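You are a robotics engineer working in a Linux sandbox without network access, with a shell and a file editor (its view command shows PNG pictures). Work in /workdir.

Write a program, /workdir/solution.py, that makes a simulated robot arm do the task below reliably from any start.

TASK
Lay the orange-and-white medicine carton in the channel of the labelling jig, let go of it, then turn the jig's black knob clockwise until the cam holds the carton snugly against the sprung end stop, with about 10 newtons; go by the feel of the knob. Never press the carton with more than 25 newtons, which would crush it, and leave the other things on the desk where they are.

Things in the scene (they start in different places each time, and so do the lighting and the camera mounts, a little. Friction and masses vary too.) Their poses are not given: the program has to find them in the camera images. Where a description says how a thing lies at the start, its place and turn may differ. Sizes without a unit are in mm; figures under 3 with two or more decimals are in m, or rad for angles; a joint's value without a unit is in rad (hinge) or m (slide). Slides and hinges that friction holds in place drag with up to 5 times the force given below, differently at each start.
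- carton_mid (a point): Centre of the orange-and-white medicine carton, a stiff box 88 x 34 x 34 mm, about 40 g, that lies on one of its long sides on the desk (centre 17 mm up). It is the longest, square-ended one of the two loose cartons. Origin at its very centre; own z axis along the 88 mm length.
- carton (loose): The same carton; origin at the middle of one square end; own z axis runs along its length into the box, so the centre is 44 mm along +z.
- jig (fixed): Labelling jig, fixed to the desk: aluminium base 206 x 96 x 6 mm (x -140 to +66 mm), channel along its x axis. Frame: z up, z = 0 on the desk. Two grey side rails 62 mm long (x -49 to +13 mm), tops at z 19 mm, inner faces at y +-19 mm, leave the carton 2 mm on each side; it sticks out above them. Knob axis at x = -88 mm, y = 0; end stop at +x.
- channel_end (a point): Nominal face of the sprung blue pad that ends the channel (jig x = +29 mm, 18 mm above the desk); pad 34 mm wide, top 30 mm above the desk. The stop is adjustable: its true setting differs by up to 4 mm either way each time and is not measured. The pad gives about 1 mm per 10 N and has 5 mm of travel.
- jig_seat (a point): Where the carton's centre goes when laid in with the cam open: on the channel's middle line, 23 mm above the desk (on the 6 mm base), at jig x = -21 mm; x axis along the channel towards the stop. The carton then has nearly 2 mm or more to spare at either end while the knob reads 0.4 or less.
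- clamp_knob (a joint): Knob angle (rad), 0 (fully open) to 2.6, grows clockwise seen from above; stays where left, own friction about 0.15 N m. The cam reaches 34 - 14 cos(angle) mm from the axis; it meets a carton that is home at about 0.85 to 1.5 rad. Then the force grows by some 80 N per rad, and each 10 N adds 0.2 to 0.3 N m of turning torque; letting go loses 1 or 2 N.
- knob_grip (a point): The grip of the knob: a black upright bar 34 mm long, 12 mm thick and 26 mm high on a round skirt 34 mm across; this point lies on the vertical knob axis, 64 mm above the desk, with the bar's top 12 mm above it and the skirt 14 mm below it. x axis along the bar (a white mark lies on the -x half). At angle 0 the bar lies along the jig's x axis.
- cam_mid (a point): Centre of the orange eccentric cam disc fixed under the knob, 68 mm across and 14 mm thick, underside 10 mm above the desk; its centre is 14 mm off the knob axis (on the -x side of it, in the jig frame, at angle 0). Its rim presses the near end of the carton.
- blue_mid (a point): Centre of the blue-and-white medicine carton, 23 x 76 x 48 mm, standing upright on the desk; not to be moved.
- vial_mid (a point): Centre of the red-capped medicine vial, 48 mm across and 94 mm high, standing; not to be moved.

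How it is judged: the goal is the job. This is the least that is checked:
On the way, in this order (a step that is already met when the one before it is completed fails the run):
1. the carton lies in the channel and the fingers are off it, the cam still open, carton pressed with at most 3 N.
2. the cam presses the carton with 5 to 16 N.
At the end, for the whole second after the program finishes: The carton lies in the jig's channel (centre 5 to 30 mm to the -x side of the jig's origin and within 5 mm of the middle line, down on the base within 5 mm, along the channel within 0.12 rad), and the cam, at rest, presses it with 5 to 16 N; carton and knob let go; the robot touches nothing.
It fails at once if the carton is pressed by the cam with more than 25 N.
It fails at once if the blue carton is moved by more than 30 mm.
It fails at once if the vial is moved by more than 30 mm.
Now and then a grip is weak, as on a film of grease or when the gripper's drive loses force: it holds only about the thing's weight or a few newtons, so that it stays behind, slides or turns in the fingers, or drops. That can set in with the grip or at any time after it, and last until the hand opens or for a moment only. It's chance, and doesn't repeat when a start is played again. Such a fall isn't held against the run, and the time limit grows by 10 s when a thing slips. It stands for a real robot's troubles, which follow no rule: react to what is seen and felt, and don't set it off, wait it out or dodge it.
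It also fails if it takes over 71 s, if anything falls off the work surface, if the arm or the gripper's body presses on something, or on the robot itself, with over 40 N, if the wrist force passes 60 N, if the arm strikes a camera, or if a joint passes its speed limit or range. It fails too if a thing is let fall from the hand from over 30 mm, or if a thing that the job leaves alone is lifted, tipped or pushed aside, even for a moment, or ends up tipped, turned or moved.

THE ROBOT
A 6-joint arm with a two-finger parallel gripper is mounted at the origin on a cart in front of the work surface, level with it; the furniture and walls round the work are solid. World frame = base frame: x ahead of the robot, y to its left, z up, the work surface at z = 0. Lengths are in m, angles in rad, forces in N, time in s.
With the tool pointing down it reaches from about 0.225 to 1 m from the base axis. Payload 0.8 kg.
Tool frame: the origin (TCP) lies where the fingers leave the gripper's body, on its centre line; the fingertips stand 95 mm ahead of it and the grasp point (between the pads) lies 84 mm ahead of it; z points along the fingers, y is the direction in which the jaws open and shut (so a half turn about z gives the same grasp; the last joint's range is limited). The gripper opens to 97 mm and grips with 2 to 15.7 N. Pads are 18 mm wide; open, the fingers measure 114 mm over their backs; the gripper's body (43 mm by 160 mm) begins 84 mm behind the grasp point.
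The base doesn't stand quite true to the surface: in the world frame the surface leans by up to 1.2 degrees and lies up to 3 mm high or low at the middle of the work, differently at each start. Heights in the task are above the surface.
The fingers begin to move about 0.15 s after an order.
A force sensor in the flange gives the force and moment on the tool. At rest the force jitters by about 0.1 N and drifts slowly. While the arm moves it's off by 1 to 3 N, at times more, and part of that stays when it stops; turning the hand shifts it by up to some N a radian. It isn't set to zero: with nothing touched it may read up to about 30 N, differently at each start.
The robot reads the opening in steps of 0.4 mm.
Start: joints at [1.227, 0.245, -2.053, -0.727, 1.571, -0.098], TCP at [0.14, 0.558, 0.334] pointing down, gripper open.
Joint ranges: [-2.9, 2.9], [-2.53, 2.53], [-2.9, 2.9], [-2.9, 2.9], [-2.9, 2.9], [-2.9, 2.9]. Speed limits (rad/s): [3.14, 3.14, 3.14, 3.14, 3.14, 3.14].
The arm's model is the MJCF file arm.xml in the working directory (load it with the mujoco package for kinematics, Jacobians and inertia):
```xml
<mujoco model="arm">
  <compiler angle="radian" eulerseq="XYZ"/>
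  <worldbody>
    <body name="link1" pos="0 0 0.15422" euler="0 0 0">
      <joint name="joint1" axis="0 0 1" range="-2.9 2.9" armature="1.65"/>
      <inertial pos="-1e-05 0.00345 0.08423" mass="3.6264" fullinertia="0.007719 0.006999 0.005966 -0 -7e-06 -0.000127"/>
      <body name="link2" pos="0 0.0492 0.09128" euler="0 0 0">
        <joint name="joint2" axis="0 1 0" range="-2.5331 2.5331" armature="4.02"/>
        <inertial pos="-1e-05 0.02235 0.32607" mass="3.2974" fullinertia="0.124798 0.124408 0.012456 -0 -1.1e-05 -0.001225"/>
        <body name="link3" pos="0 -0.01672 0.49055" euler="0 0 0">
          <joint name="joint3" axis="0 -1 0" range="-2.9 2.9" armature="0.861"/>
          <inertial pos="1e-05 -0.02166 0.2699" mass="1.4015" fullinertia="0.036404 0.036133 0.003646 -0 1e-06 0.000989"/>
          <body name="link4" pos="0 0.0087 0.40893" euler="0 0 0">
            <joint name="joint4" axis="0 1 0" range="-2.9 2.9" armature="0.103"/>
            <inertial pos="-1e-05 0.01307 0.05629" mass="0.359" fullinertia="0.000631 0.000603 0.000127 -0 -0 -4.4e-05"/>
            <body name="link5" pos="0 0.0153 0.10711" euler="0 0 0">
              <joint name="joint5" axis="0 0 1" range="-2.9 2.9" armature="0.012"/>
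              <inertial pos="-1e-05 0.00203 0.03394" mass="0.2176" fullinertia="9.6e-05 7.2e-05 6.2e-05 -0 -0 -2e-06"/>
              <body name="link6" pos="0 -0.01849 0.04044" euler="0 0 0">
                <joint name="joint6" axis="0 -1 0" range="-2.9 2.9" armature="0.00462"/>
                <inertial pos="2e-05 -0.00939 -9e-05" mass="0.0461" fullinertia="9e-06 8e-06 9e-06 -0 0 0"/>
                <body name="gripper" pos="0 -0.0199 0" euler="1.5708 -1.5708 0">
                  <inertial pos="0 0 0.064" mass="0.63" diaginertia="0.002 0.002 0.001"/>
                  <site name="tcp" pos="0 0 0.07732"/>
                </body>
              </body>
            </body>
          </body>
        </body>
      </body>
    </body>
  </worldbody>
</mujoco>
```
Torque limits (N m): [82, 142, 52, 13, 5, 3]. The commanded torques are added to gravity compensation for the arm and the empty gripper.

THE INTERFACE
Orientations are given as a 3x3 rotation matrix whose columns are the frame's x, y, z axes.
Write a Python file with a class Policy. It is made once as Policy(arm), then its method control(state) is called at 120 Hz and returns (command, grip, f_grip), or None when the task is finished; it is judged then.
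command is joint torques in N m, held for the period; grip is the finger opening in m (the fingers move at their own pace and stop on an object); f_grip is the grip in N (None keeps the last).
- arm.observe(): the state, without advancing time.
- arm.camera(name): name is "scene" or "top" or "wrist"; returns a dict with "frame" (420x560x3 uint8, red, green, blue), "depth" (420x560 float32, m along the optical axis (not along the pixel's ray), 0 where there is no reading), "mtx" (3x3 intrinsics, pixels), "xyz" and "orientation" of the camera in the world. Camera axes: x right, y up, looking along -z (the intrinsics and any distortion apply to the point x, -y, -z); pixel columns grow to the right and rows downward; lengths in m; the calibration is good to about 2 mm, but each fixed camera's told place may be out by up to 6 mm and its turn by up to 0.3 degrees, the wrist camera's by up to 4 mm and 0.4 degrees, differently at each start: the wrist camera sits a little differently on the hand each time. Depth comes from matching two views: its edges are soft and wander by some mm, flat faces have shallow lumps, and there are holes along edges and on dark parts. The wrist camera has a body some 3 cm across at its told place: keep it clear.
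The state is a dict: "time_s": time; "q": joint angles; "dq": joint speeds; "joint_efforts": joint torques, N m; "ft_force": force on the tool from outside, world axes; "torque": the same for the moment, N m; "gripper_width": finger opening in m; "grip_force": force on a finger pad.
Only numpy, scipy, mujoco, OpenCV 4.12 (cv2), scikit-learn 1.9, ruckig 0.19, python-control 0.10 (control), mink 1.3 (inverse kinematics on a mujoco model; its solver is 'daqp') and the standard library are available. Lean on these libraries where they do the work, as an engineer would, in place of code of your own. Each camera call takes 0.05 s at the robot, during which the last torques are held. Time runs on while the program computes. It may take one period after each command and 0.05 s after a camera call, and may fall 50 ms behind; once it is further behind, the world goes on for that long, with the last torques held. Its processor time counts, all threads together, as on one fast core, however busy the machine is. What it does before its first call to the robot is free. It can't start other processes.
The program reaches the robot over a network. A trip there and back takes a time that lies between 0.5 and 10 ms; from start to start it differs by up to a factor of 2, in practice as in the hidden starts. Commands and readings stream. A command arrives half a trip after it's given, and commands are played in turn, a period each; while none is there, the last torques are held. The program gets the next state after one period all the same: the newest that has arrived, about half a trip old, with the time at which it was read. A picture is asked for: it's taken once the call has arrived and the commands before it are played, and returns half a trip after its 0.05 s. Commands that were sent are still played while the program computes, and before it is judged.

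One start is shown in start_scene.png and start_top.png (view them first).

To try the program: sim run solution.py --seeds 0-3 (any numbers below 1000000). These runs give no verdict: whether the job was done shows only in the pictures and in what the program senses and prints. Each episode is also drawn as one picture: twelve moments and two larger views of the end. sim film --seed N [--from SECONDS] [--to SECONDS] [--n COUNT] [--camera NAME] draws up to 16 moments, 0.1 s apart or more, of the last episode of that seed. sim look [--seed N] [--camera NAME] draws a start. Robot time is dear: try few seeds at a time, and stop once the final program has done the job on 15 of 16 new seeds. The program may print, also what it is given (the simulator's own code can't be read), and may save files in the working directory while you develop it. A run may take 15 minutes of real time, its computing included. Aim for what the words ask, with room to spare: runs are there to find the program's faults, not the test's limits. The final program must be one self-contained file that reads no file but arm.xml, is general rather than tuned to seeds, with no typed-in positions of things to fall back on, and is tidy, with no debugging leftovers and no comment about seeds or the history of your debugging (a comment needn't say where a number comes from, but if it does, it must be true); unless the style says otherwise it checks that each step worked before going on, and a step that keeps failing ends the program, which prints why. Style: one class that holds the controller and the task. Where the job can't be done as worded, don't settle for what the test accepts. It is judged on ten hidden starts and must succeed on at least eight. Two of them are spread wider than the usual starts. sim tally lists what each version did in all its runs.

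View /workdir/start_scene.png

View /workdir/start_top.png

```bash
cd /workdir; ls -la; cat arm.xml; sim --help; nproc; python -V
```

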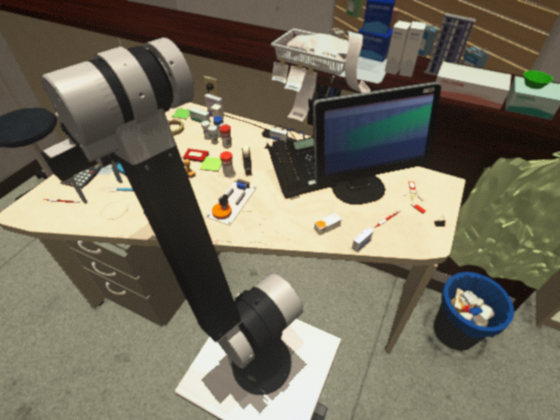

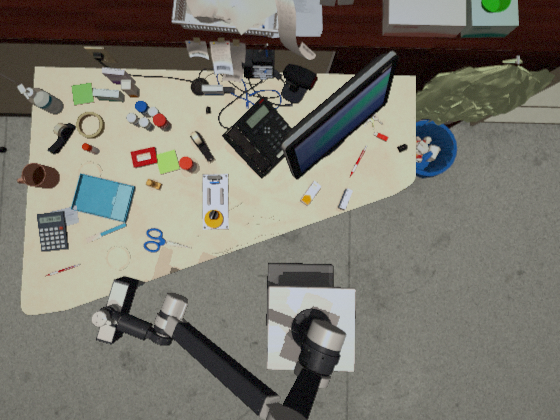

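```text
total 764
drwxr-xr-x  3 agent agent   4096 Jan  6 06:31 .
drwxr-xr-x 23 root  root    4096 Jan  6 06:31 ..
-rw-r--r--  1 agent agent   2066 Jan  1  1970 arm.xml
drwxr-xr-x  2 agent agent   4096 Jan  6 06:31 pics
-rw-r--r--  1 agent agent 367146 Jan  1  1970 start_scene.png
-rw-r--r--  1 agent agent 394337 Jan  1  1970 start_top.png
<mujoco model="arm">
  <compiler angle="radian" eulerseq="XYZ"/>
  <worldbody>
    <body name="link1" pos="0 0 0.15422" euler="0 0 0">
      <joint name="joint1" axis="0 0 1" range="-2.9 2.9" armature="1.65"/>
      <inertial pos="-1e-05 0.00345 0.08423" mass="3.6264" fullinertia="0.007719 0.006999 0.005966 -0 -7e-06 -0.000127"/>
      <body name="link2" pos="0 0.0492 0.09128" euler="0 0 0">
        <joint name="joint2" axis="0 1 0" range="-2.5331 2.5331" armature="4.02"/>
        <inertial pos="-1e-05 0.02235 0.32607" mass="3.2974" fullinertia="0.124798 0.124408 0.012456 -0 -1.1e-05 -0.001225"/>
        <body name="link3" pos="0 -0.01672 0.49055" euler="0 0 0">
          <joint name="joint3" axis="0 -1 0" range="-2.9 2.9" armature="0.861"/>
          <inertial pos="1e-05 -0.02166 0.2699" mass="1.4015" fullinertia="0.036404 0.036133 0.003646 -0 1e-06 0.000989"/>
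          <body name="link4" pos="0 0.0087 0.40893" euler="0 0 0">
            <joint name="joint4" axis="0 1 0" range="-2.9 2.9" armature="0.103"/>
            <inertial pos="-1e-05 0.01307 0.05629" mass="0.359" fullinertia="0.000631 0.000603 0.000127 -0 -0 -4.4e-05"/>
            <body name="link5" pos="0 0.0153 0.10711" euler="0 0 0">
              <joint name="joint5" axis="0 0 1" range="-2.9 2.9" armature="0.012"/>
              <inertial pos="-1e-05 0.00203 0.03394" mass="0.2176" fullinertia="9.6e-05 7.2e-05 6.2e-05 -0 -0 -2e-06"/>
              <body name="link6" pos="0 -0.01849 0.04044" euler="0 0 0">
                <joint name="joint6" axis="0 -1 0" range="-2.9 2.9" armature="0.00462"/>
                <inertial pos="2e-05 -0.00939 -9e-05" mass="0.0461" fullinertia="9e-06 8e-06 9e-06 -0 0 0"/>
                <body name="gripper" pos="0 -0.0199 0" euler="1.5708 -1.5708 0">
                  <inertial pos="0 0 0.064" mass="0.63" diaginertia="0.002 0.002 0.001"/>
                  <site name="tcp" pos="0 0 0.07732"/>
                </body>
              </body>
            </body>
          </body>
        </body>
      </body>
    </body>
  </worldbody>
</mujoco>usage: sim [-h] {run,look,film,tally} ...

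positional arguments:
  {run,look,film,tally}

options:
  -h, --help            show this help message and exit
4
Python 3.13.15
```

```bash
cd /workdir; sim run --help; sim look --help; sim film --help; sim tally; ls pics; for s in 0 1 2 3 4 5; do sim look --seed $s --camera top; done
```

```text
usage: sim run [-h] [--seeds SEEDS] [--film] program

positional arguments:
  program

options:
  -h, --help     show this help message and exit
  --seeds SEEDS
  --film
usage: sim look [-h] [--seed SEED] [--camera CAMERA]

options:
  -h, --help       show this help message and exit
  --seed SEED
  --camera CAMERA
usage: sim film [-h] [--seed SEED] [--from START] [--to STOP] [--n N]
                [--camera CAMERA]

options:
  -h, --help       show this help message and exit
  --seed SEED
  --from START
  --to STOP
  --n N
  --camera CAMERA
no runs yet
picture: /workdir/pics/look_1.png
picture: /workdir/pics/look_2.png
picture: /workdir/pics/look_3.png
picture: /workdir/pics/look_4.png
picture: /workdir/pics/look_5.png
picture: /workdir/pics/look_6.png
```

```bash
cd /workdir; for s in 6 7 8 9 10 11; do sim look --seed $s --camera top; done; sim look --seed 0 --camera wrist; python -c "
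import cv2,numpy as np
im=[cv2.imread(f'pics/look_{i}.png') for i in range(1,13)]
print(im[0].shape)
cv2.imwrite('m.png',np.vstack([np.hstack(im[i:i+3]) for i in (0,3,6,9)]))"
```

View /workdir/m.png

View /workdir/pics/look_13.png

```text
picture: /workdir/pics/look_7.png
picture: /workdir/pics/look_8.png
picture: /workdir/pics/look_9.png
picture: /workdir/pics/look_10.png
picture: /workdir/pics/look_11.png
picture: /workdir/pics/look_12.png
picture: /workdir/pics/look_13.png
(420, 560, 3)
```

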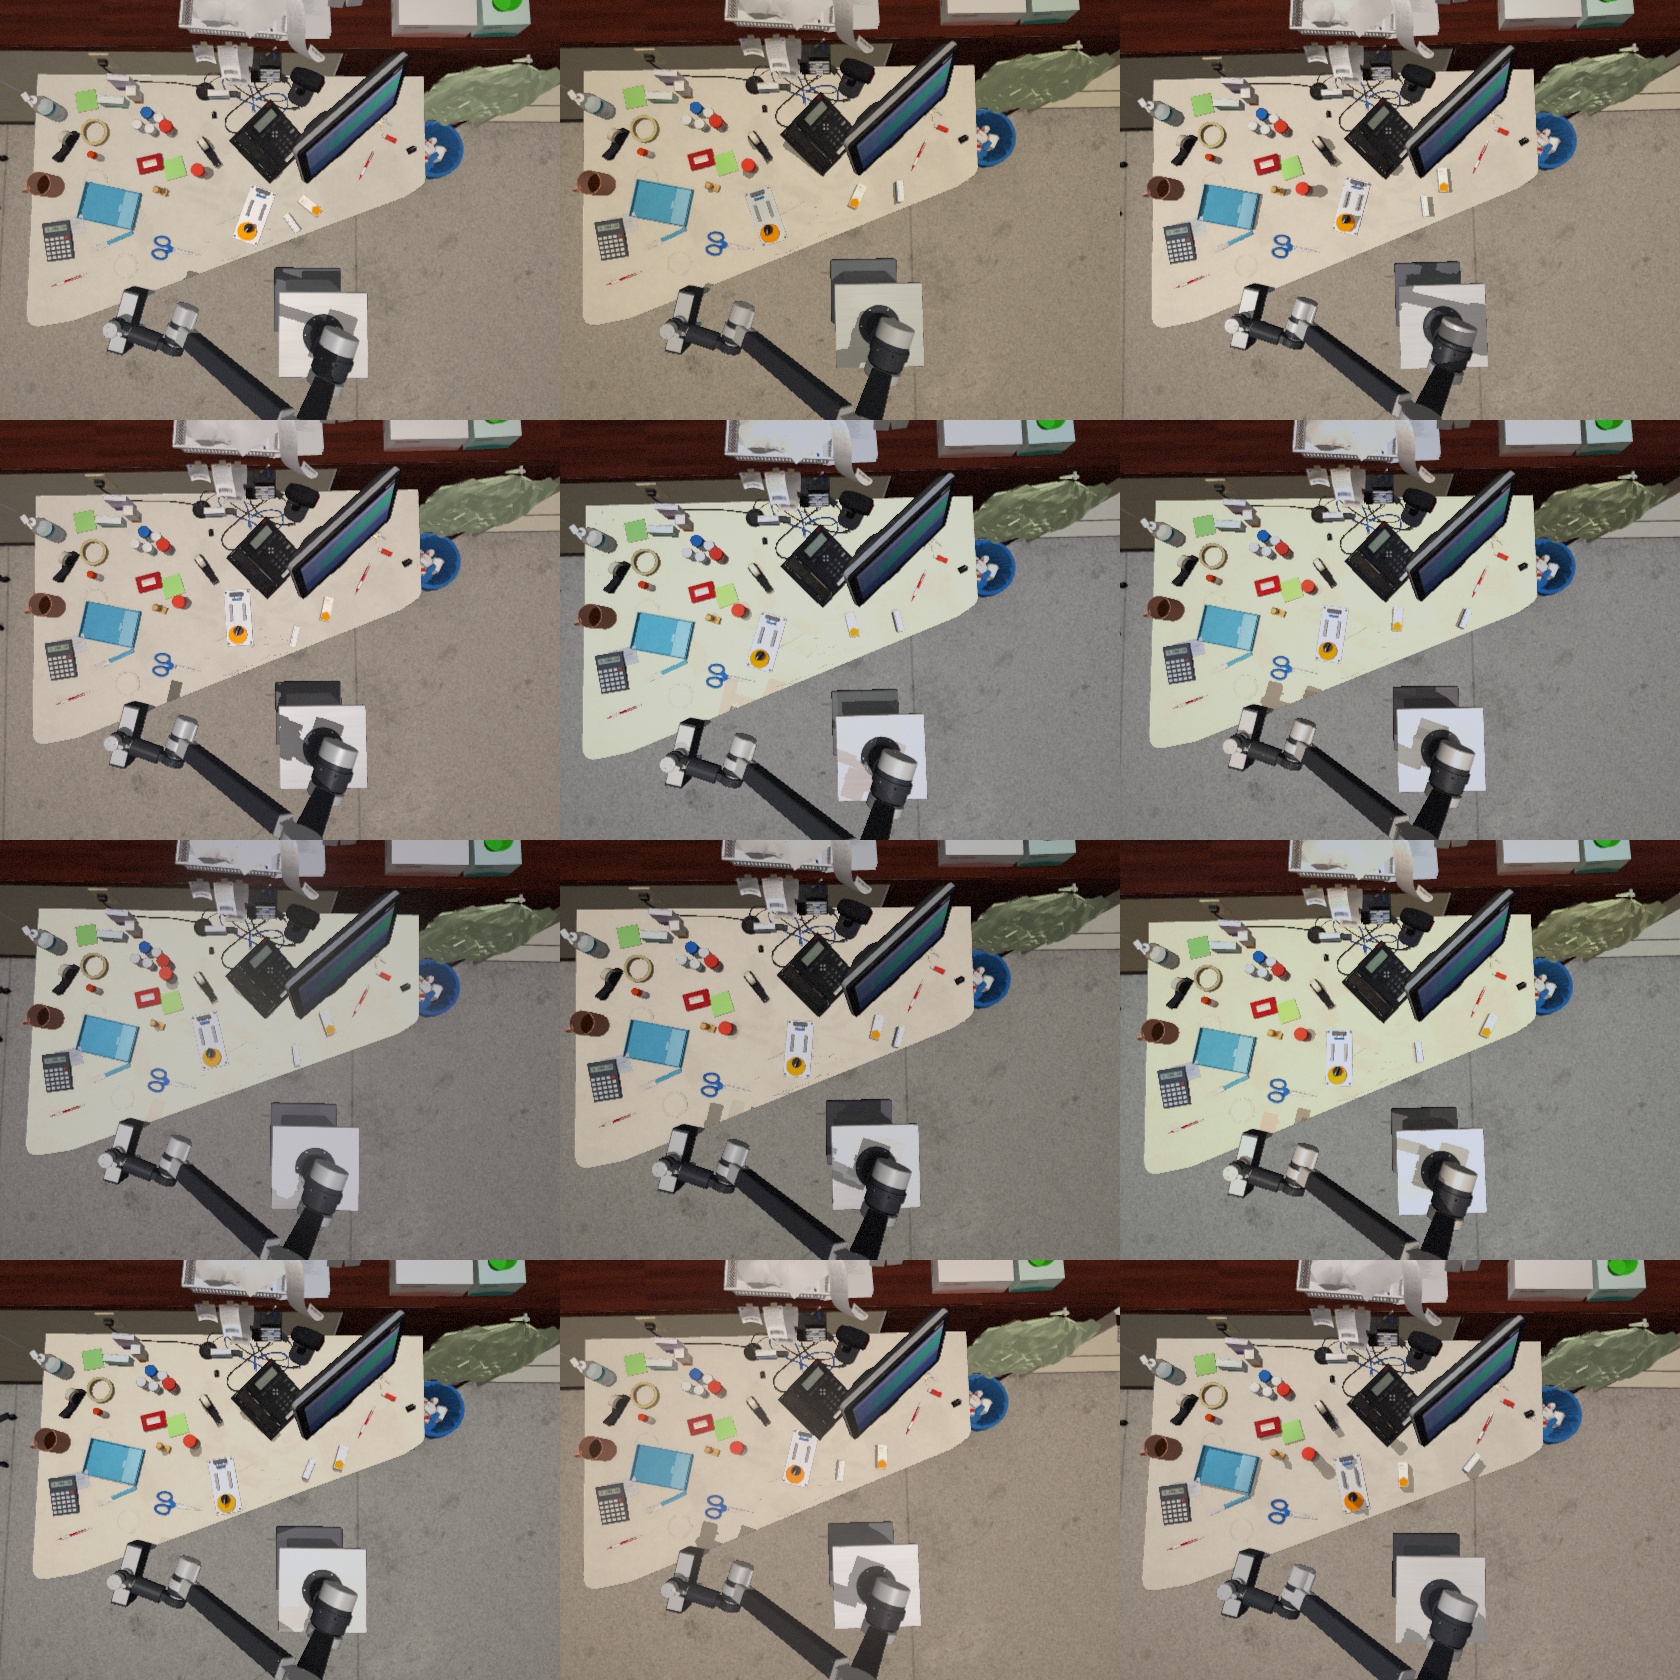

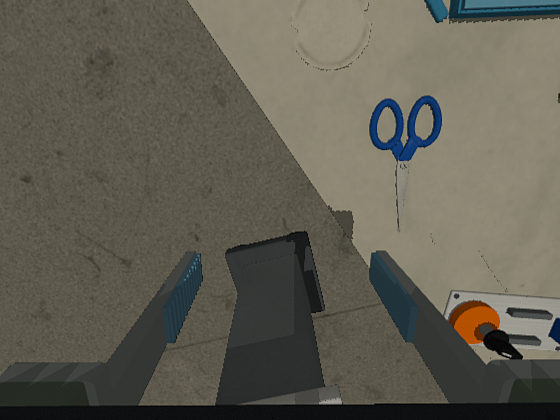

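```bash
cd /workdir; mkdir -p dev; cat > dev/grab.py <<'E'
import numpy as np, pickle, time
class Policy:
    def __init__(s, arm):
        s.arm=arm; s.n=0; s.log=[]
    def control(s, st):
        s.n+=1
        if s.n==1:
            d={k:s.arm.camera(k) for k in ('top','scene','wrist')}
            d['st']=st
            pickle.dump(d,open('/workdir/dev/g%d.pkl'%(time.time()*10%1e7),'wb'))
            print(st)
            for k in ('top','scene','wrist'): print(k,{a:b for a,b in d[k].items() if a not in('frame','depth')})
        if s.n>3: return None
        return np.zeros(6),0.097,None
E
sim run dev/grab.py --seeds 0-0; ls dev
python -c "
import mujoco,numpy as np
np.set_printoptions(precision=4,suppress=True)
m=mujoco.MjModel.from_xml_path('arm.xml');d=mujoco.MjData(m)
d.qpos[:]=[1.227, 0.245, -2.053, -0.727, 1.571, -0.098];mujoco.mj_forward(m,d)
print(d.site_xpos,d.site_xmat.reshape(3,3),d.xpos)
M=np.zeros((6,6));mujoco.mj_fullM(m,d,M) if 0 else None
print(mujoco.__version__)
"
```

```text
seed 0: ran (1.48 s)
  peaks (forces smoothed over 0.04 s; joint_speed as a share of its limit): {'wrist_N': 0.03, 'joint_speed': 0.0}
  printed:
    {'time_s': 0.0, 'q': array([ 1.2265915 ,  0.2457986 , -2.0532053 , -0.72617541,  1.57080348,
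           -0.09842681]), 'dq': array([ 3.63220991e-04, -2.10112333e-04, -7.33060820e-04, -3.04592875e-04,
           -6.06017129e-04, -2.49532861e-05]), 'joint_efforts': array([  0.02391236, -13.67552204,   7.93635927,  -1.54488551,
            -0.01462145,   0.02526652]), 'ft_force': array([  5.27779755,   9.49534379, -15.86332671]), 'torque': array([ 0.24828535, -0.31346837, -0.10444687]), 'grip_force': 0.0, 'gripper_width': 0.096471}
    top {'mtx': array([[376.44247682,   0.        , 275.34363277],
           [  0.        , 376.44247682, 205.22389715],
           [  0.        ,   0.        ,   1.        ]]), 'xyz': array([0.38667801, 0.16142331, 1.38380324]), 'orientation': array([[ 0.00268459,  0.99823646, -0.05930232],
           [-0.9999506 ,  0.00211217, -0.00971314],
           [-0.00957076,  0.05932546,  0.99819281]])}
    scene {'mtx': array([[361.37204733,   0.        , 284.5598569 ],
           [  0.        , 361.37204733, 208.52984243],
           [  0.        ,   0.        ,   1.        ]]), 'xyz': array([-0.2692329 , -0.21620352,  0.92580224]), 'orientation': array([[ 0.42042341,  0.67655294, -0.60458273],
           [-0.90668985,  0.28828259, -0.30790691],
           [-0.03402465,  0.67762029,  0.73462443]])}
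    wrist {'mtx': array([[292.08363633,   0.        , 276.6597435 ],
           [  0.        , 292.08363633, 205.83380501],
           [  0.        ,   0.        ,   1.        ]]), 'xyz': array([0.15577274, 0.63418688, 0.38987031]), 'orientation': array([[ 9.70051028e-01,  2.32379896e-01,  7.07148353e-02],
           [-2.42901010e-01,  9.27646455e-01,  2.83674380e-01],
           [ 3.21856645e-04, -2.92355328e-01,  9.56309708e-01]])}
seed 0 drawn, picture: /workdir/pics/film_1_0.png
1 run
g2171653.pkl
grab.py
[[0.1396 0.5576 0.3338]] [[ 0.2433  0.9699 -0.0003]
 [ 0.9699 -0.2433 -0.0001]
 [-0.0002 -0.0002 -1.    ]] [[ 0.      0.      0.    ]
 [ 0.      0.      0.1542]
 [-0.0463  0.0166  0.2455]
 [ 0.0095  0.123   0.7214]
 [ 0.1043  0.4135  0.4496]
 [ 0.126   0.5195  0.4495]
 [ 0.1396  0.5576  0.431 ]
 [ 0.1396  0.5576  0.4111]]
3.10.0
```

```bash
cd /workdir; cat > dev/u.py <<'E'
import numpy as np,cv2,pickle,glob
np.set_printoptions(precision=4,suppress=True,linewidth=160)
def cloud(c):
    K=c['mtx'];D=c['depth'];v,u=np.indices(D.shape)
    p=np.stack([(u-K[0,2])/K[0,0]*D,-(v-K[1,2])/K[1,1]*D,-D],-1)
    return p@c['orientation'].T+c['xyz']
def zimg(c,lo=-.01,hi=.09):
    z=cloud(c)[...,2]
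    im=cv2.applyColorMap(np.clip((z-lo)/(hi-lo)*255,0,255).astype('u1'),cv2.COLORMAP_TURBO); im[c['depth']==0]=0
    return im
E
python -c "
from dev.u import *
d=pickle.load(open(glob.glob('dev/g*.pkl')[0],'rb'))
t=d['top']
r=lambda a:cv2.resize(a[130:270,170:400],None,fx=4,fy=4,interpolation=0)
a=np.hstack([r(t['frame'][...,::-1]),r(zimg(t))])
b=np.hstack([d['wrist']['frame'][...,::-1],zimg(d['wrist']),zimg(t,0,.5),np.zeros((420,160,3),'u1')])
cv2.imwrite('m.png',np.vstack([a,b]))
R=np.array([[0.2433,0.9699,0],[.9699,-.2433,0],[0,0,-1]])
print(R.T@(d['wrist']['xyz']-[0.1396,0.5576,0.3338]),R.T@d['wrist']['orientation'])
P=cloud(t)
for u,v in[(255,215),(310,206),(292,224),(300,165),(350,120),(400,62),(250,150),(200,170),(420,180)]:print(u,v,P[v,u])
"
```

View /workdir/m.png

View /workdir/pics/film_1_0.png

```text
[ 0.0782 -0.0029 -0.0561] [[ 0.0004  0.9563  0.2923]
 [ 1.     -0.0003 -0.0004]
 [-0.0003  0.2924 -0.9563]]
255 215 [0.4323 0.249  0.0108]
310 206 [0.4638 0.051  0.0437]
292 224 [0.3995 0.1153 0.0493]
300 165 [0.5692 0.1004 0.2934]
350 120 [ 0.6921 -0.0396  0.3295]
400 62 [ 0.8283 -0.1603  0.4015]
250 150 [0.648  0.2597 0.1267]
200 170 [0.584  0.4338 0.0993]
420 180 [ 0.5632 -0.358  -0.0005]
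```

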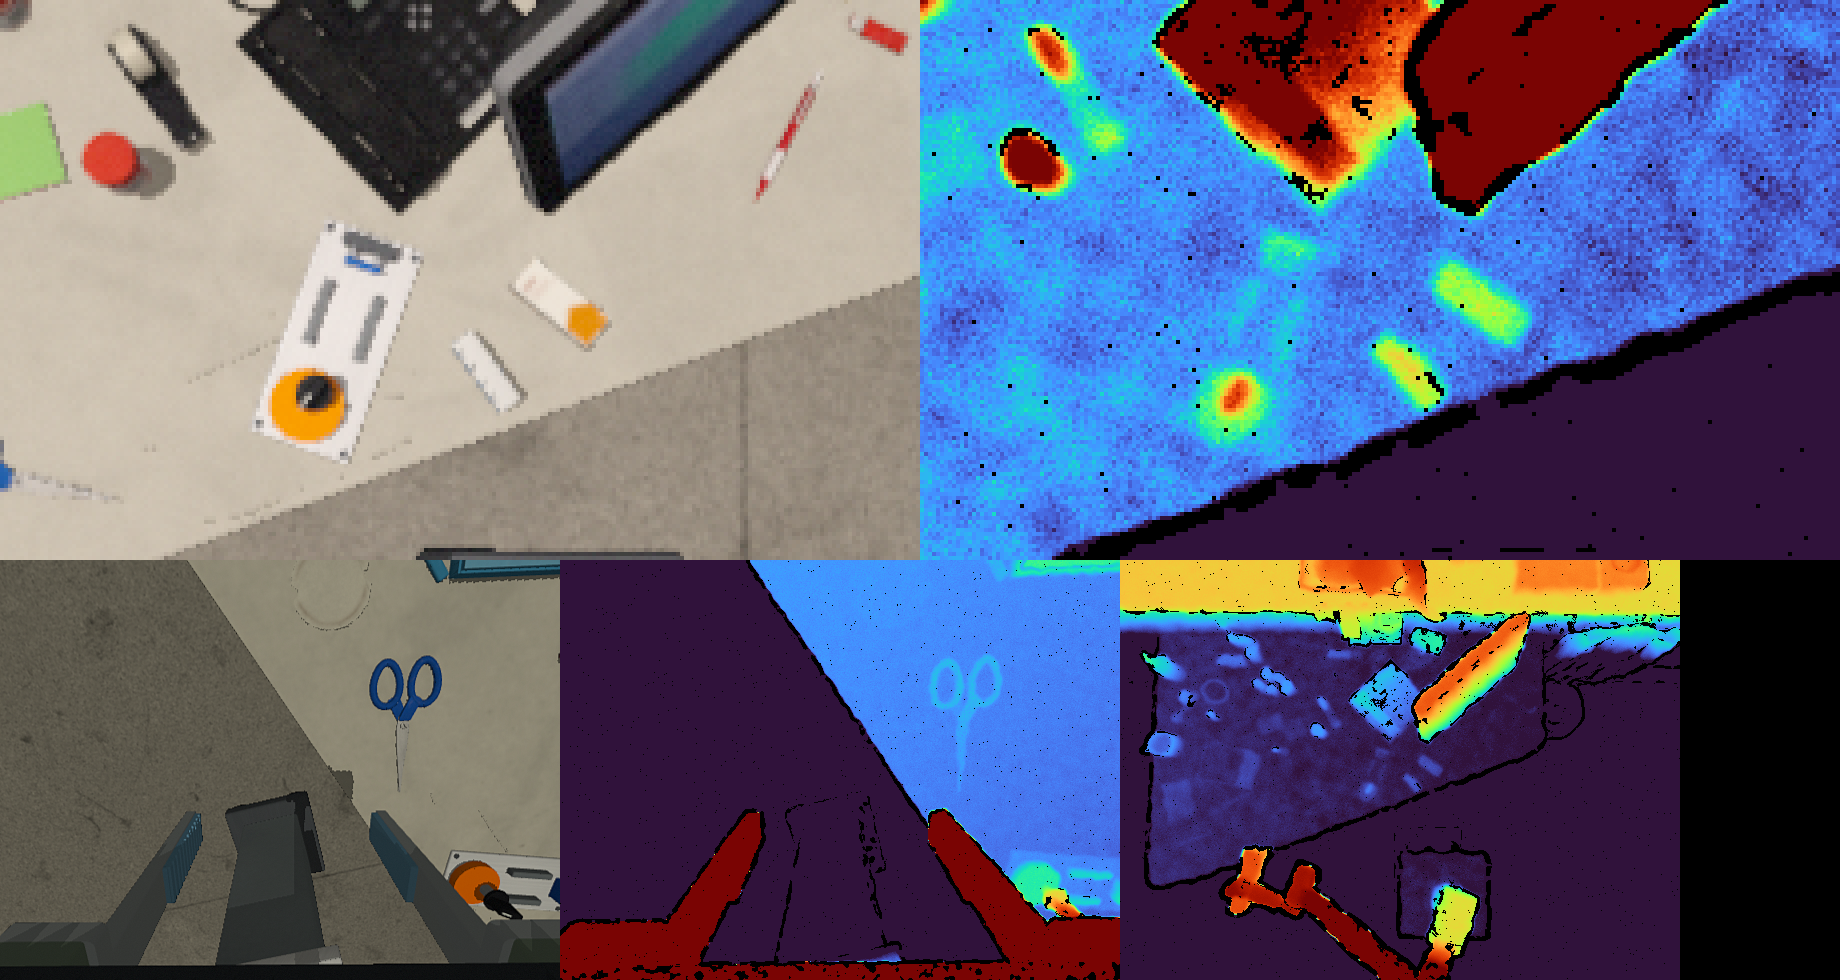

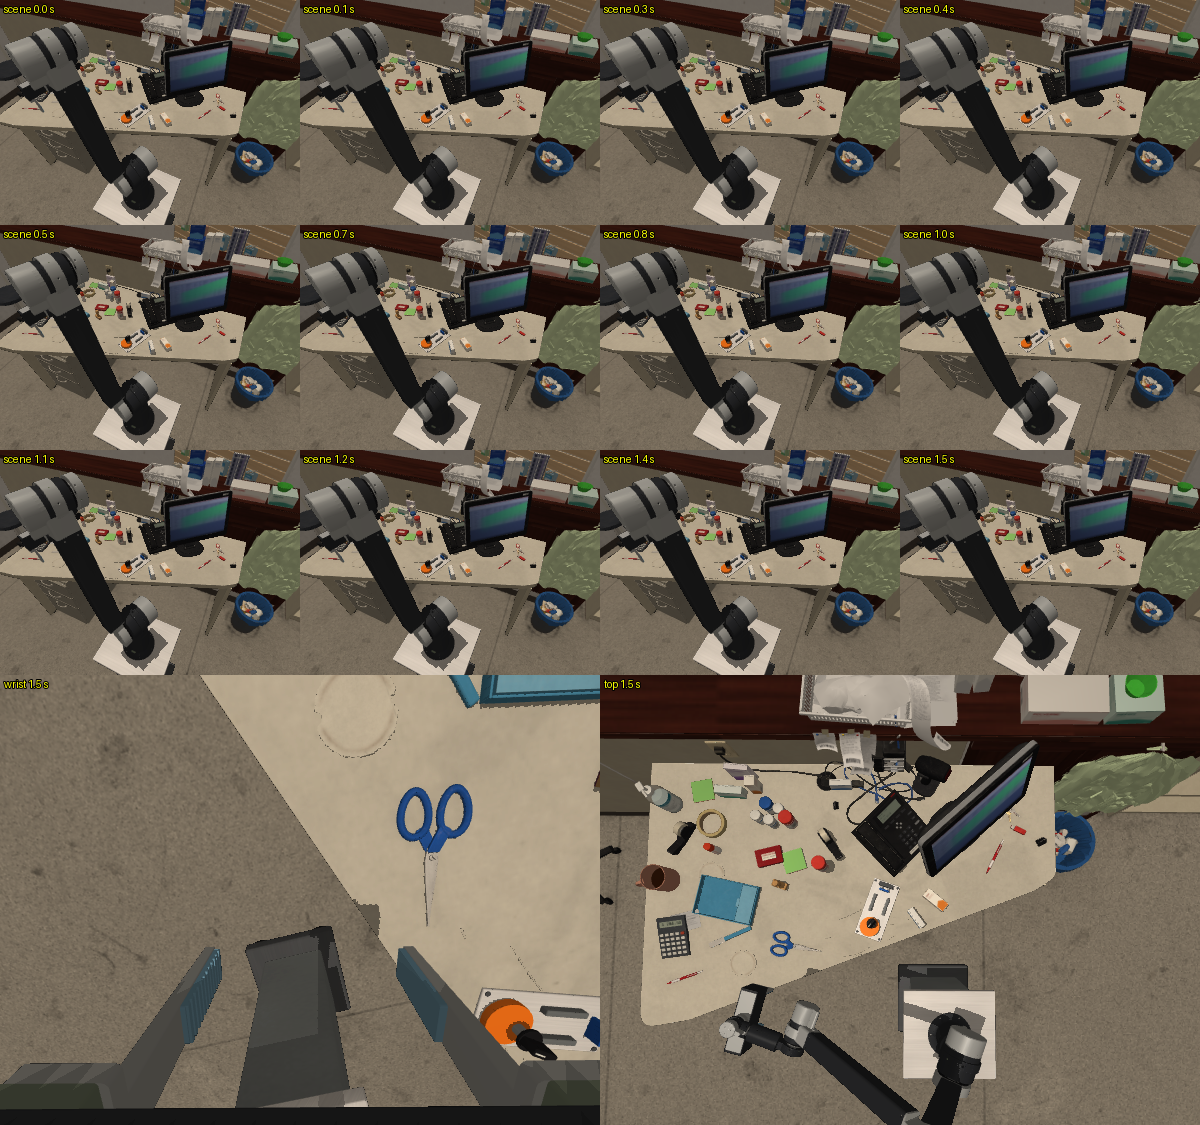

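```bash
cd /workdir; python -c "
from dev.u import *
d=pickle.load(open(glob.glob('dev/g*.pkl')[0],'rb'))
P=np.vstack([cloud(d[k])[d[k]['depth']>0] for k in('top','scene')]);C=np.vstack([d[k]['frame'][d[k]['depth']>0] for k in('top','scene')])
ims=[]
for lo,hi in[(-.02,.06),(.06,.1),(.1,.15),(.15,.22),(.22,.3),(.3,.6)]:
    im=np.full((500,620,3),200,'u1')
    for x in np.arange(.3,.81,.1):
        cv2.line(im,(0,int((.8-x)*1000)),(620,int((.8-x)*1000)),(150,0,0));cv2.putText(im,'%.1f'%x,(0,int((.8-x)*1000)),0,.5,(0,0,255))
    for y in np.arange(-.2,.41,.1):
        cv2.line(im,(int((.42-y)*1000),0),(int((.42-y)*1000),500),(150,0,0));cv2.putText(im,'%.1f'%y,(int((.42-y)*1000),490),0,.5,(0,0,255))
    k=(P[:,2]>lo)&(P[:,2]<hi)
    for p,c in zip(P[k],C[k]): cv2.circle(im,(int((.42-p[1])*1000),int((.8-p[0])*1000)),1,c[::-1].tolist(),-1)
    cv2.putText(im,str((lo,hi)),(30,20),0,.7,(0,0,255));ims.append(im)
cv2.imwrite('m.png',np.vstack([np.hstack(ims[:3]),np.hstack(ims[3:])]))
"; sim run --help >/dev/null; python -c "
import ruckig,mink;print(dir(ruckig))"
```

View /workdir/m.png

```text
Traceback (most recent call last):
  File "<string>", line 2, in <module>
    import ruckig,mink;print(dir(ruckig))
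    ^^^^^^^^^^^^^^^^^^
ImportError: libstdc++.so.6: cannot open shared object file: No such file or directory
```

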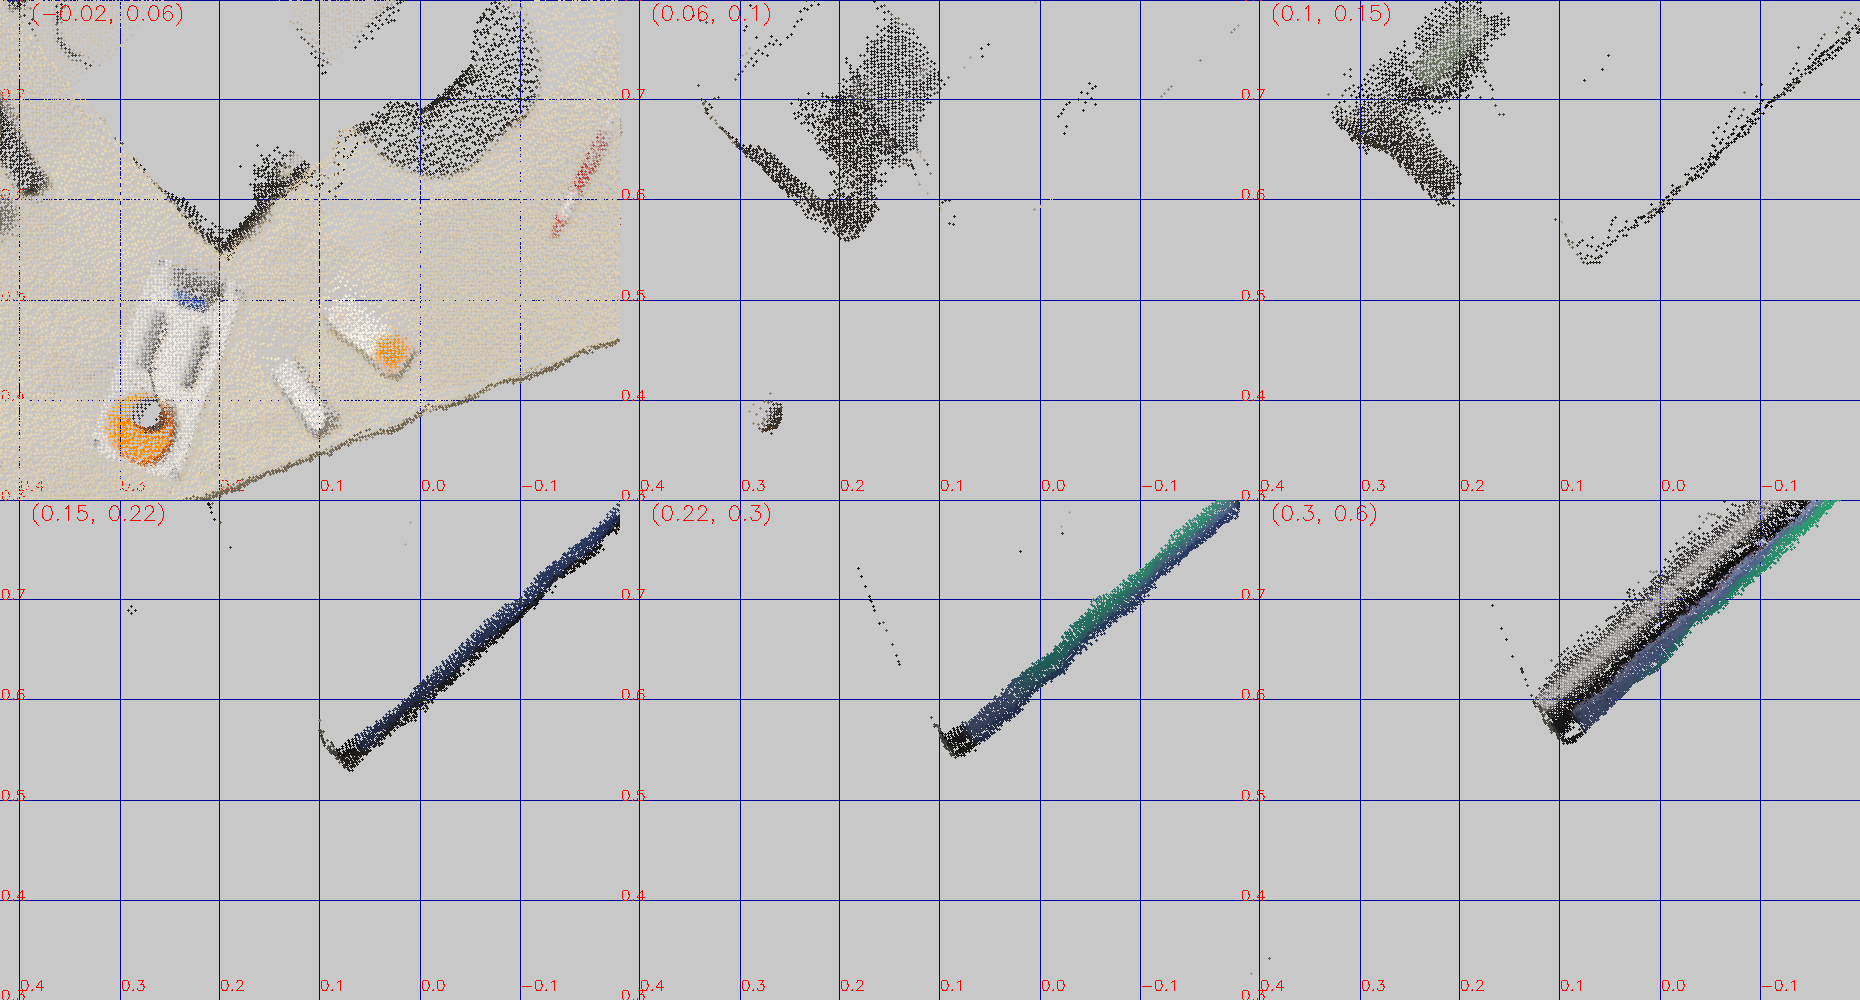

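```bash
cd /workdir; python -c "
import numpy,scipy.spatial,cv2,mujoco
import ruckig,mink;print(dir(ruckig))
"; python -c "
import mujoco,mink,numpy as np,time
m=mujoco.MjModel.from_xml_path('arm.xml');c=mink.Configuration(m);c.update(np.array([1.227, 0.245, -2.053, -0.727, 1.571, -0.098]))
t=mink.FrameTask('tcp','site',1.,1.);T=c.get_transform_frame_to_world('tcp','site')
t.set_target(mink.SE3.from_rotation_and_translation(T.rotation(),T.translation()+.01))
t0=time.time()
for i in range(100):
  c.integrate_inplace(mink.solve_ik(c,[t],1.,'daqp',damping=1e-6),1.)
print((time.time()-t0)*10,'ms',t.compute_error(c))
print(mujoco.mj_fullM.__doc__)
"
for s in $(seq 12 35); do sim look --seed $s --camera top >/dev/null; done;python -c "
import cv2,numpy as np
im=[cv2.resize(cv2.imread(f'pics/look_{i}.png')[130:270,170:400],None,fx=2,fy=2) for i in range(14,38)]
cv2.imwrite('m.png',np.vstack([np.hstack(im[i:i+4]) for i in range(0,24,4)]))"
```

View /workdir/m.png

```text
['Bound', 'BrakeProfile', 'Continuous', 'ControlInterface', 'Discrete', 'DurationDiscretization', 'Error', 'ErrorExecutionTimeCalculation', 'ErrorInvalidInput', 'ErrorPositionalLimits', 'ErrorSynchronizationCalculation', 'Finished', 'InputParameter', 'No', 'OutputParameter', 'Phase', 'Position', 'Profile', 'Result', 'Ruckig', 'RuckigError', 'Synchronization', 'Time', 'TimeIfNecessary', 'Trajectory', 'Velocity', 'Working', '__doc__', '__file__', '__loader__', '__name__', '__package__', '__spec__', '__version__']
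0.13400793075561523 ms [0. 0. 0. 0. 0. 0.]
mj_fullM(m: mujoco._structs.MjModel, d: mujoco._structs.MjData, dst: typing.Annotated[numpy.typing.NDArray[numpy.float64], "[m, n]", "flags.writeable", "flags.c_contiguous"]) -> None

Convert sparse inertia matrix into full (i.e. dense) matrix.
```

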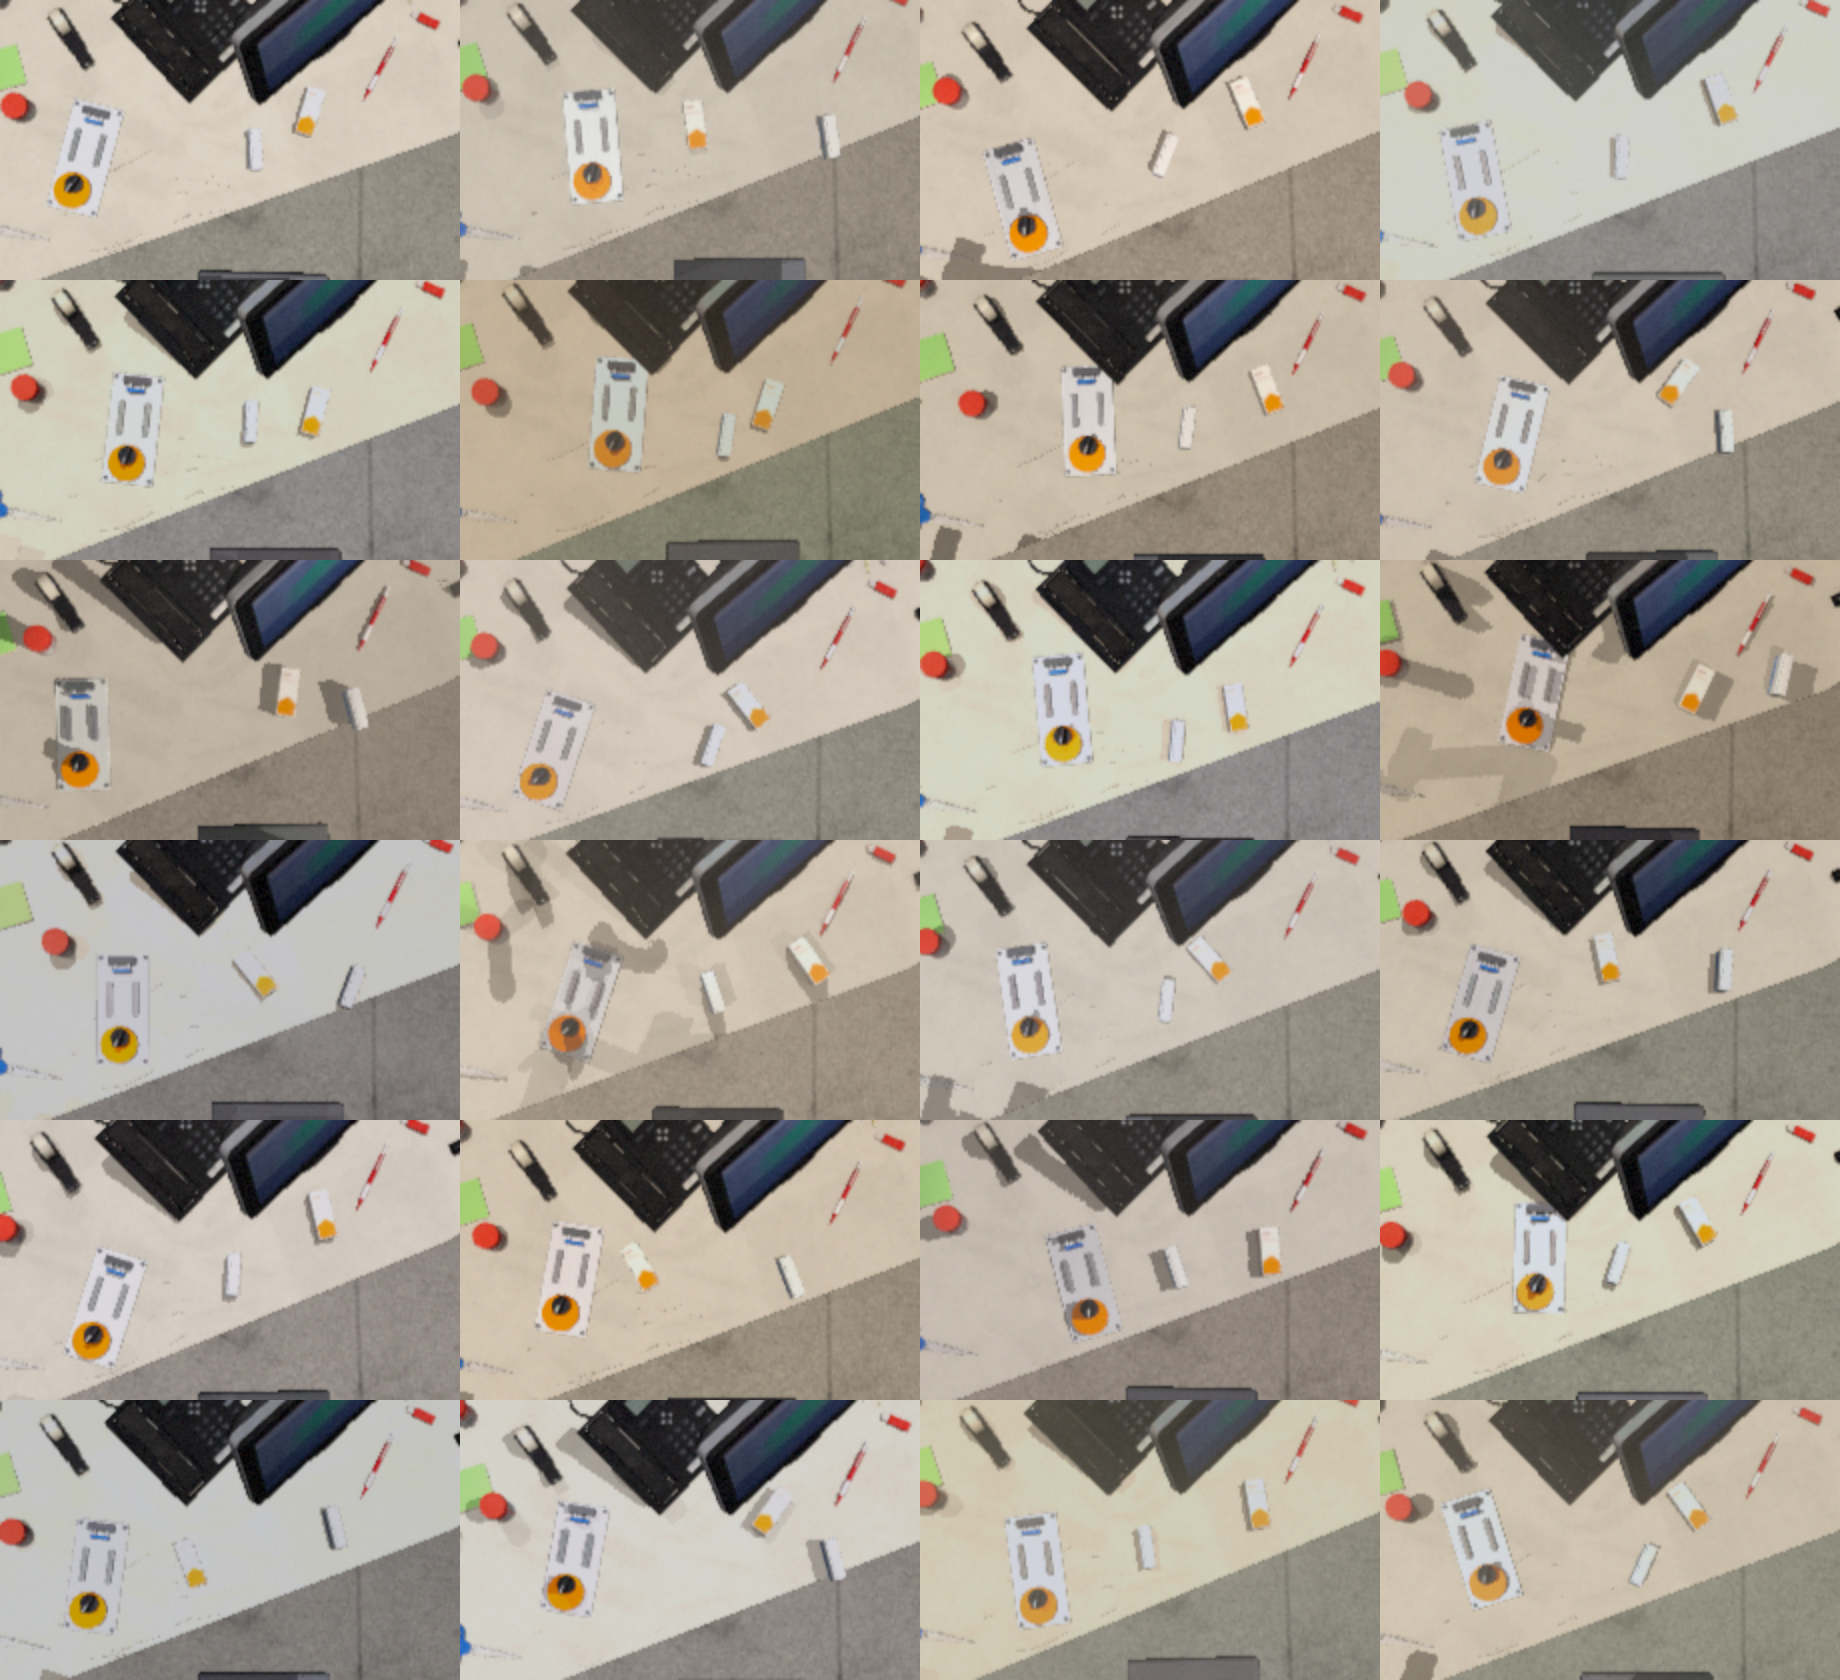

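```bash
cd /workdir; rm dev/g*.pkl; cat > dev/grab.py <<'E'
import numpy as np, pickle, time, cv2, mujoco, mink
from scipy.spatial.transform import Rotation as Rot
DT=1/120
def cloud(c):
    K=c['mtx'];D=c['depth'];v,u=np.indices(D.shape)
    p=np.stack([(u-K[0,2])/K[0,0]*D,-(v-K[1,2])/K[1,1]*D,-D],-1)
    return p@c['orientation'].T+c['xyz']
def hand(yaw,lean=0): return Rot.from_euler('ZY',[yaw,-lean]).as_matrix()@np.diag([1.,-1,-1])
class Policy:
    def __init__(s, arm):
        s.arm=arm; s.m=mujoco.MjModel.from_xml_path('arm.xml'); s.d=mujoco.MjData(s.m)
        s.cf=mink.Configuration(s.m); s.task=mink.FrameTask('tcp','site',1.,1.)
        s.gen=None; s.log=[]; s.I=np.zeros(6); s.grip=.097; s.pics=[]
    def fk(s,q):
        s.cf.update(q);T=s.cf.get_transform_frame_to_world('tcp','site');R=T.rotation().as_matrix()
        return T.translation()+.084*R[:,2],R
    def ik(s,p,R,q,n=2):
        s.cf.update(q);s.task.set_target(mink.SE3.from_rotation_and_translation(mink.SO3.from_matrix(R),p-.084*R[:,2]))
        for i in range(n): s.cf.integrate_inplace(mink.solve_ik(s.cf,[s.task],1.,'daqp',damping=1e-6),1.)
        return s.cf.q
    def move(s,p,R,T):
        p0,R0=s.fk(s.qd);w=Rot.from_matrix(R@R0.T).as_rotvec();n=int(T/DT)
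        for i in range(1,n+1):
            x=i/n;x=x**3*(10-15*x+6*x*x)
            s.qd=s.ik(p0+x*(p-p0),Rot.from_rotvec(w*x).as_matrix()@R0,s.qd);yield
    def wait(s,T):
        for i in range(int(T/DT)): yield
    def snap(s,n):
        c=s.arm.camera(n);c['q']=s.st['q'];c['w']=s.st['gripper_width'];c['name']=n;c['pose']=s.fk(s.st['q']);s.pics.append(c);return c
    def run(s):
        t=s.snap('top');s.snap('scene');s.snap('wrist')
        P=cloud(t);h=cv2.cvtColor(t['frame'],cv2.COLOR_RGB2HSV)
        k=(h[...,0]>9)&(h[...,0]<30)&(h[...,1]>130)&(h[...,2]>110)&(P[...,0]<.62)&(P[...,1]<.42)&(P[...,2]>0)
        n,l,stt,_=cv2.connectedComponentsWithStats(k.astype('u1'))
        o=np.argsort(-stt[1:,4])+1;cam=P[l==o[0]].mean(0);car=P[l==o[1]].mean(0);print(cam,car,stt[o,4])
        yield
        yield from s.move(np.array([cam[0]+.02,cam[1],.13]),hand(0,.3),2.);yield from s.wait(.6);s.snap('wrist');yield
        yield from s.move(np.array([cam[0]+.02,cam[1]+.01,.13]),hand(1.6,0),1.5);yield from s.wait(.6);s.snap('wrist');yield
        yield from s.move(np.array([cam[0]+.02,cam[1]-.01,.13]),hand(-1.4,0),2.2);yield from s.wait(.6);s.snap('wrist');yield
        s.grip=.034
        yield from s.move(np.array([cam[0]-.01,cam[1],.11]),hand(0,.3),1.5);yield from s.wait(.6);s.snap('wrist');yield
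        s.grip=.097
        yield from s.move(np.array([car[0]-.06,car[1],.11]),hand(0,.3),1.5);yield from s.wait(.6);s.snap('wrist');yield
        pickle.dump((s.pics,np.array(s.log)),open('/workdir/dev/g%d.pkl'%(time.time()*10%1e7),'wb'))
    def control(s, st):
        s.st=st
        if s.gen is None: s.qd=st['q'].copy();s.gen=s.run();s.v=np.zeros(6)
        q0=s.qd.copy()
        try: next(s.gen)
        except StopIteration: return None
        v=(s.qd-q0)/DT;a=(v-s.v)/DT;s.v=v
        s.d.qpos[:]=st['q'];s.d.qvel[:]=0;mujoco.mj_forward(s.m,s.d);g=s.d.qfrc_bias.copy()
        s.d.qvel[:]=v;mujoco.mj_forward(s.m,s.d);M=np.zeros((6,6));mujoco.mj_fullM(s.m,s.d,M)
        e=q0-st['q'];s.I+=M@e*3000*DT
        tau=M@(a+600*e+40*(v-st['dq']))+s.I+s.d.qfrc_bias-g
        s.log.append(np.r_[st['time_s'],q0,st['q'],st['dq'],tau,st['ft_force'],st['torque'],M@a+s.d.qfrc_bias-g,st['joint_efforts']-g])
        return tau,s.grip,None
E
sim run dev/grab.py --seeds 19-19;sim run dev/grab.py --seeds 23-23; python -c "import matplotlib"
```

```text
seed 19: ran (13.47 s)
  peaks (forces smoothed over 0.04 s; joint_speed as a share of its limit): {'wrist_N': 0.65, 'joint_speed': 0.83}
  printed:
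    [0.39297961 0.32915124 0.0290276 ] [0.52639884 0.01686609 0.02465563] [182  56   1]
seed 19 drawn, picture: /workdir/pics/film_2_19.png
1 run
seed 23: ran (13.48 s)
  peaks (forces smoothed over 0.04 s; joint_speed as a share of its limit): {'wrist_N': 0.62, 'joint_speed': 0.82}
  printed:
    [0.41388818 0.2603374  0.05193591] [ 0.46584691 -0.03904229  0.06394354] [198  60   1   1]
seed 23 drawn, picture: /workdir/pics/film_3_23.png
1 run
```

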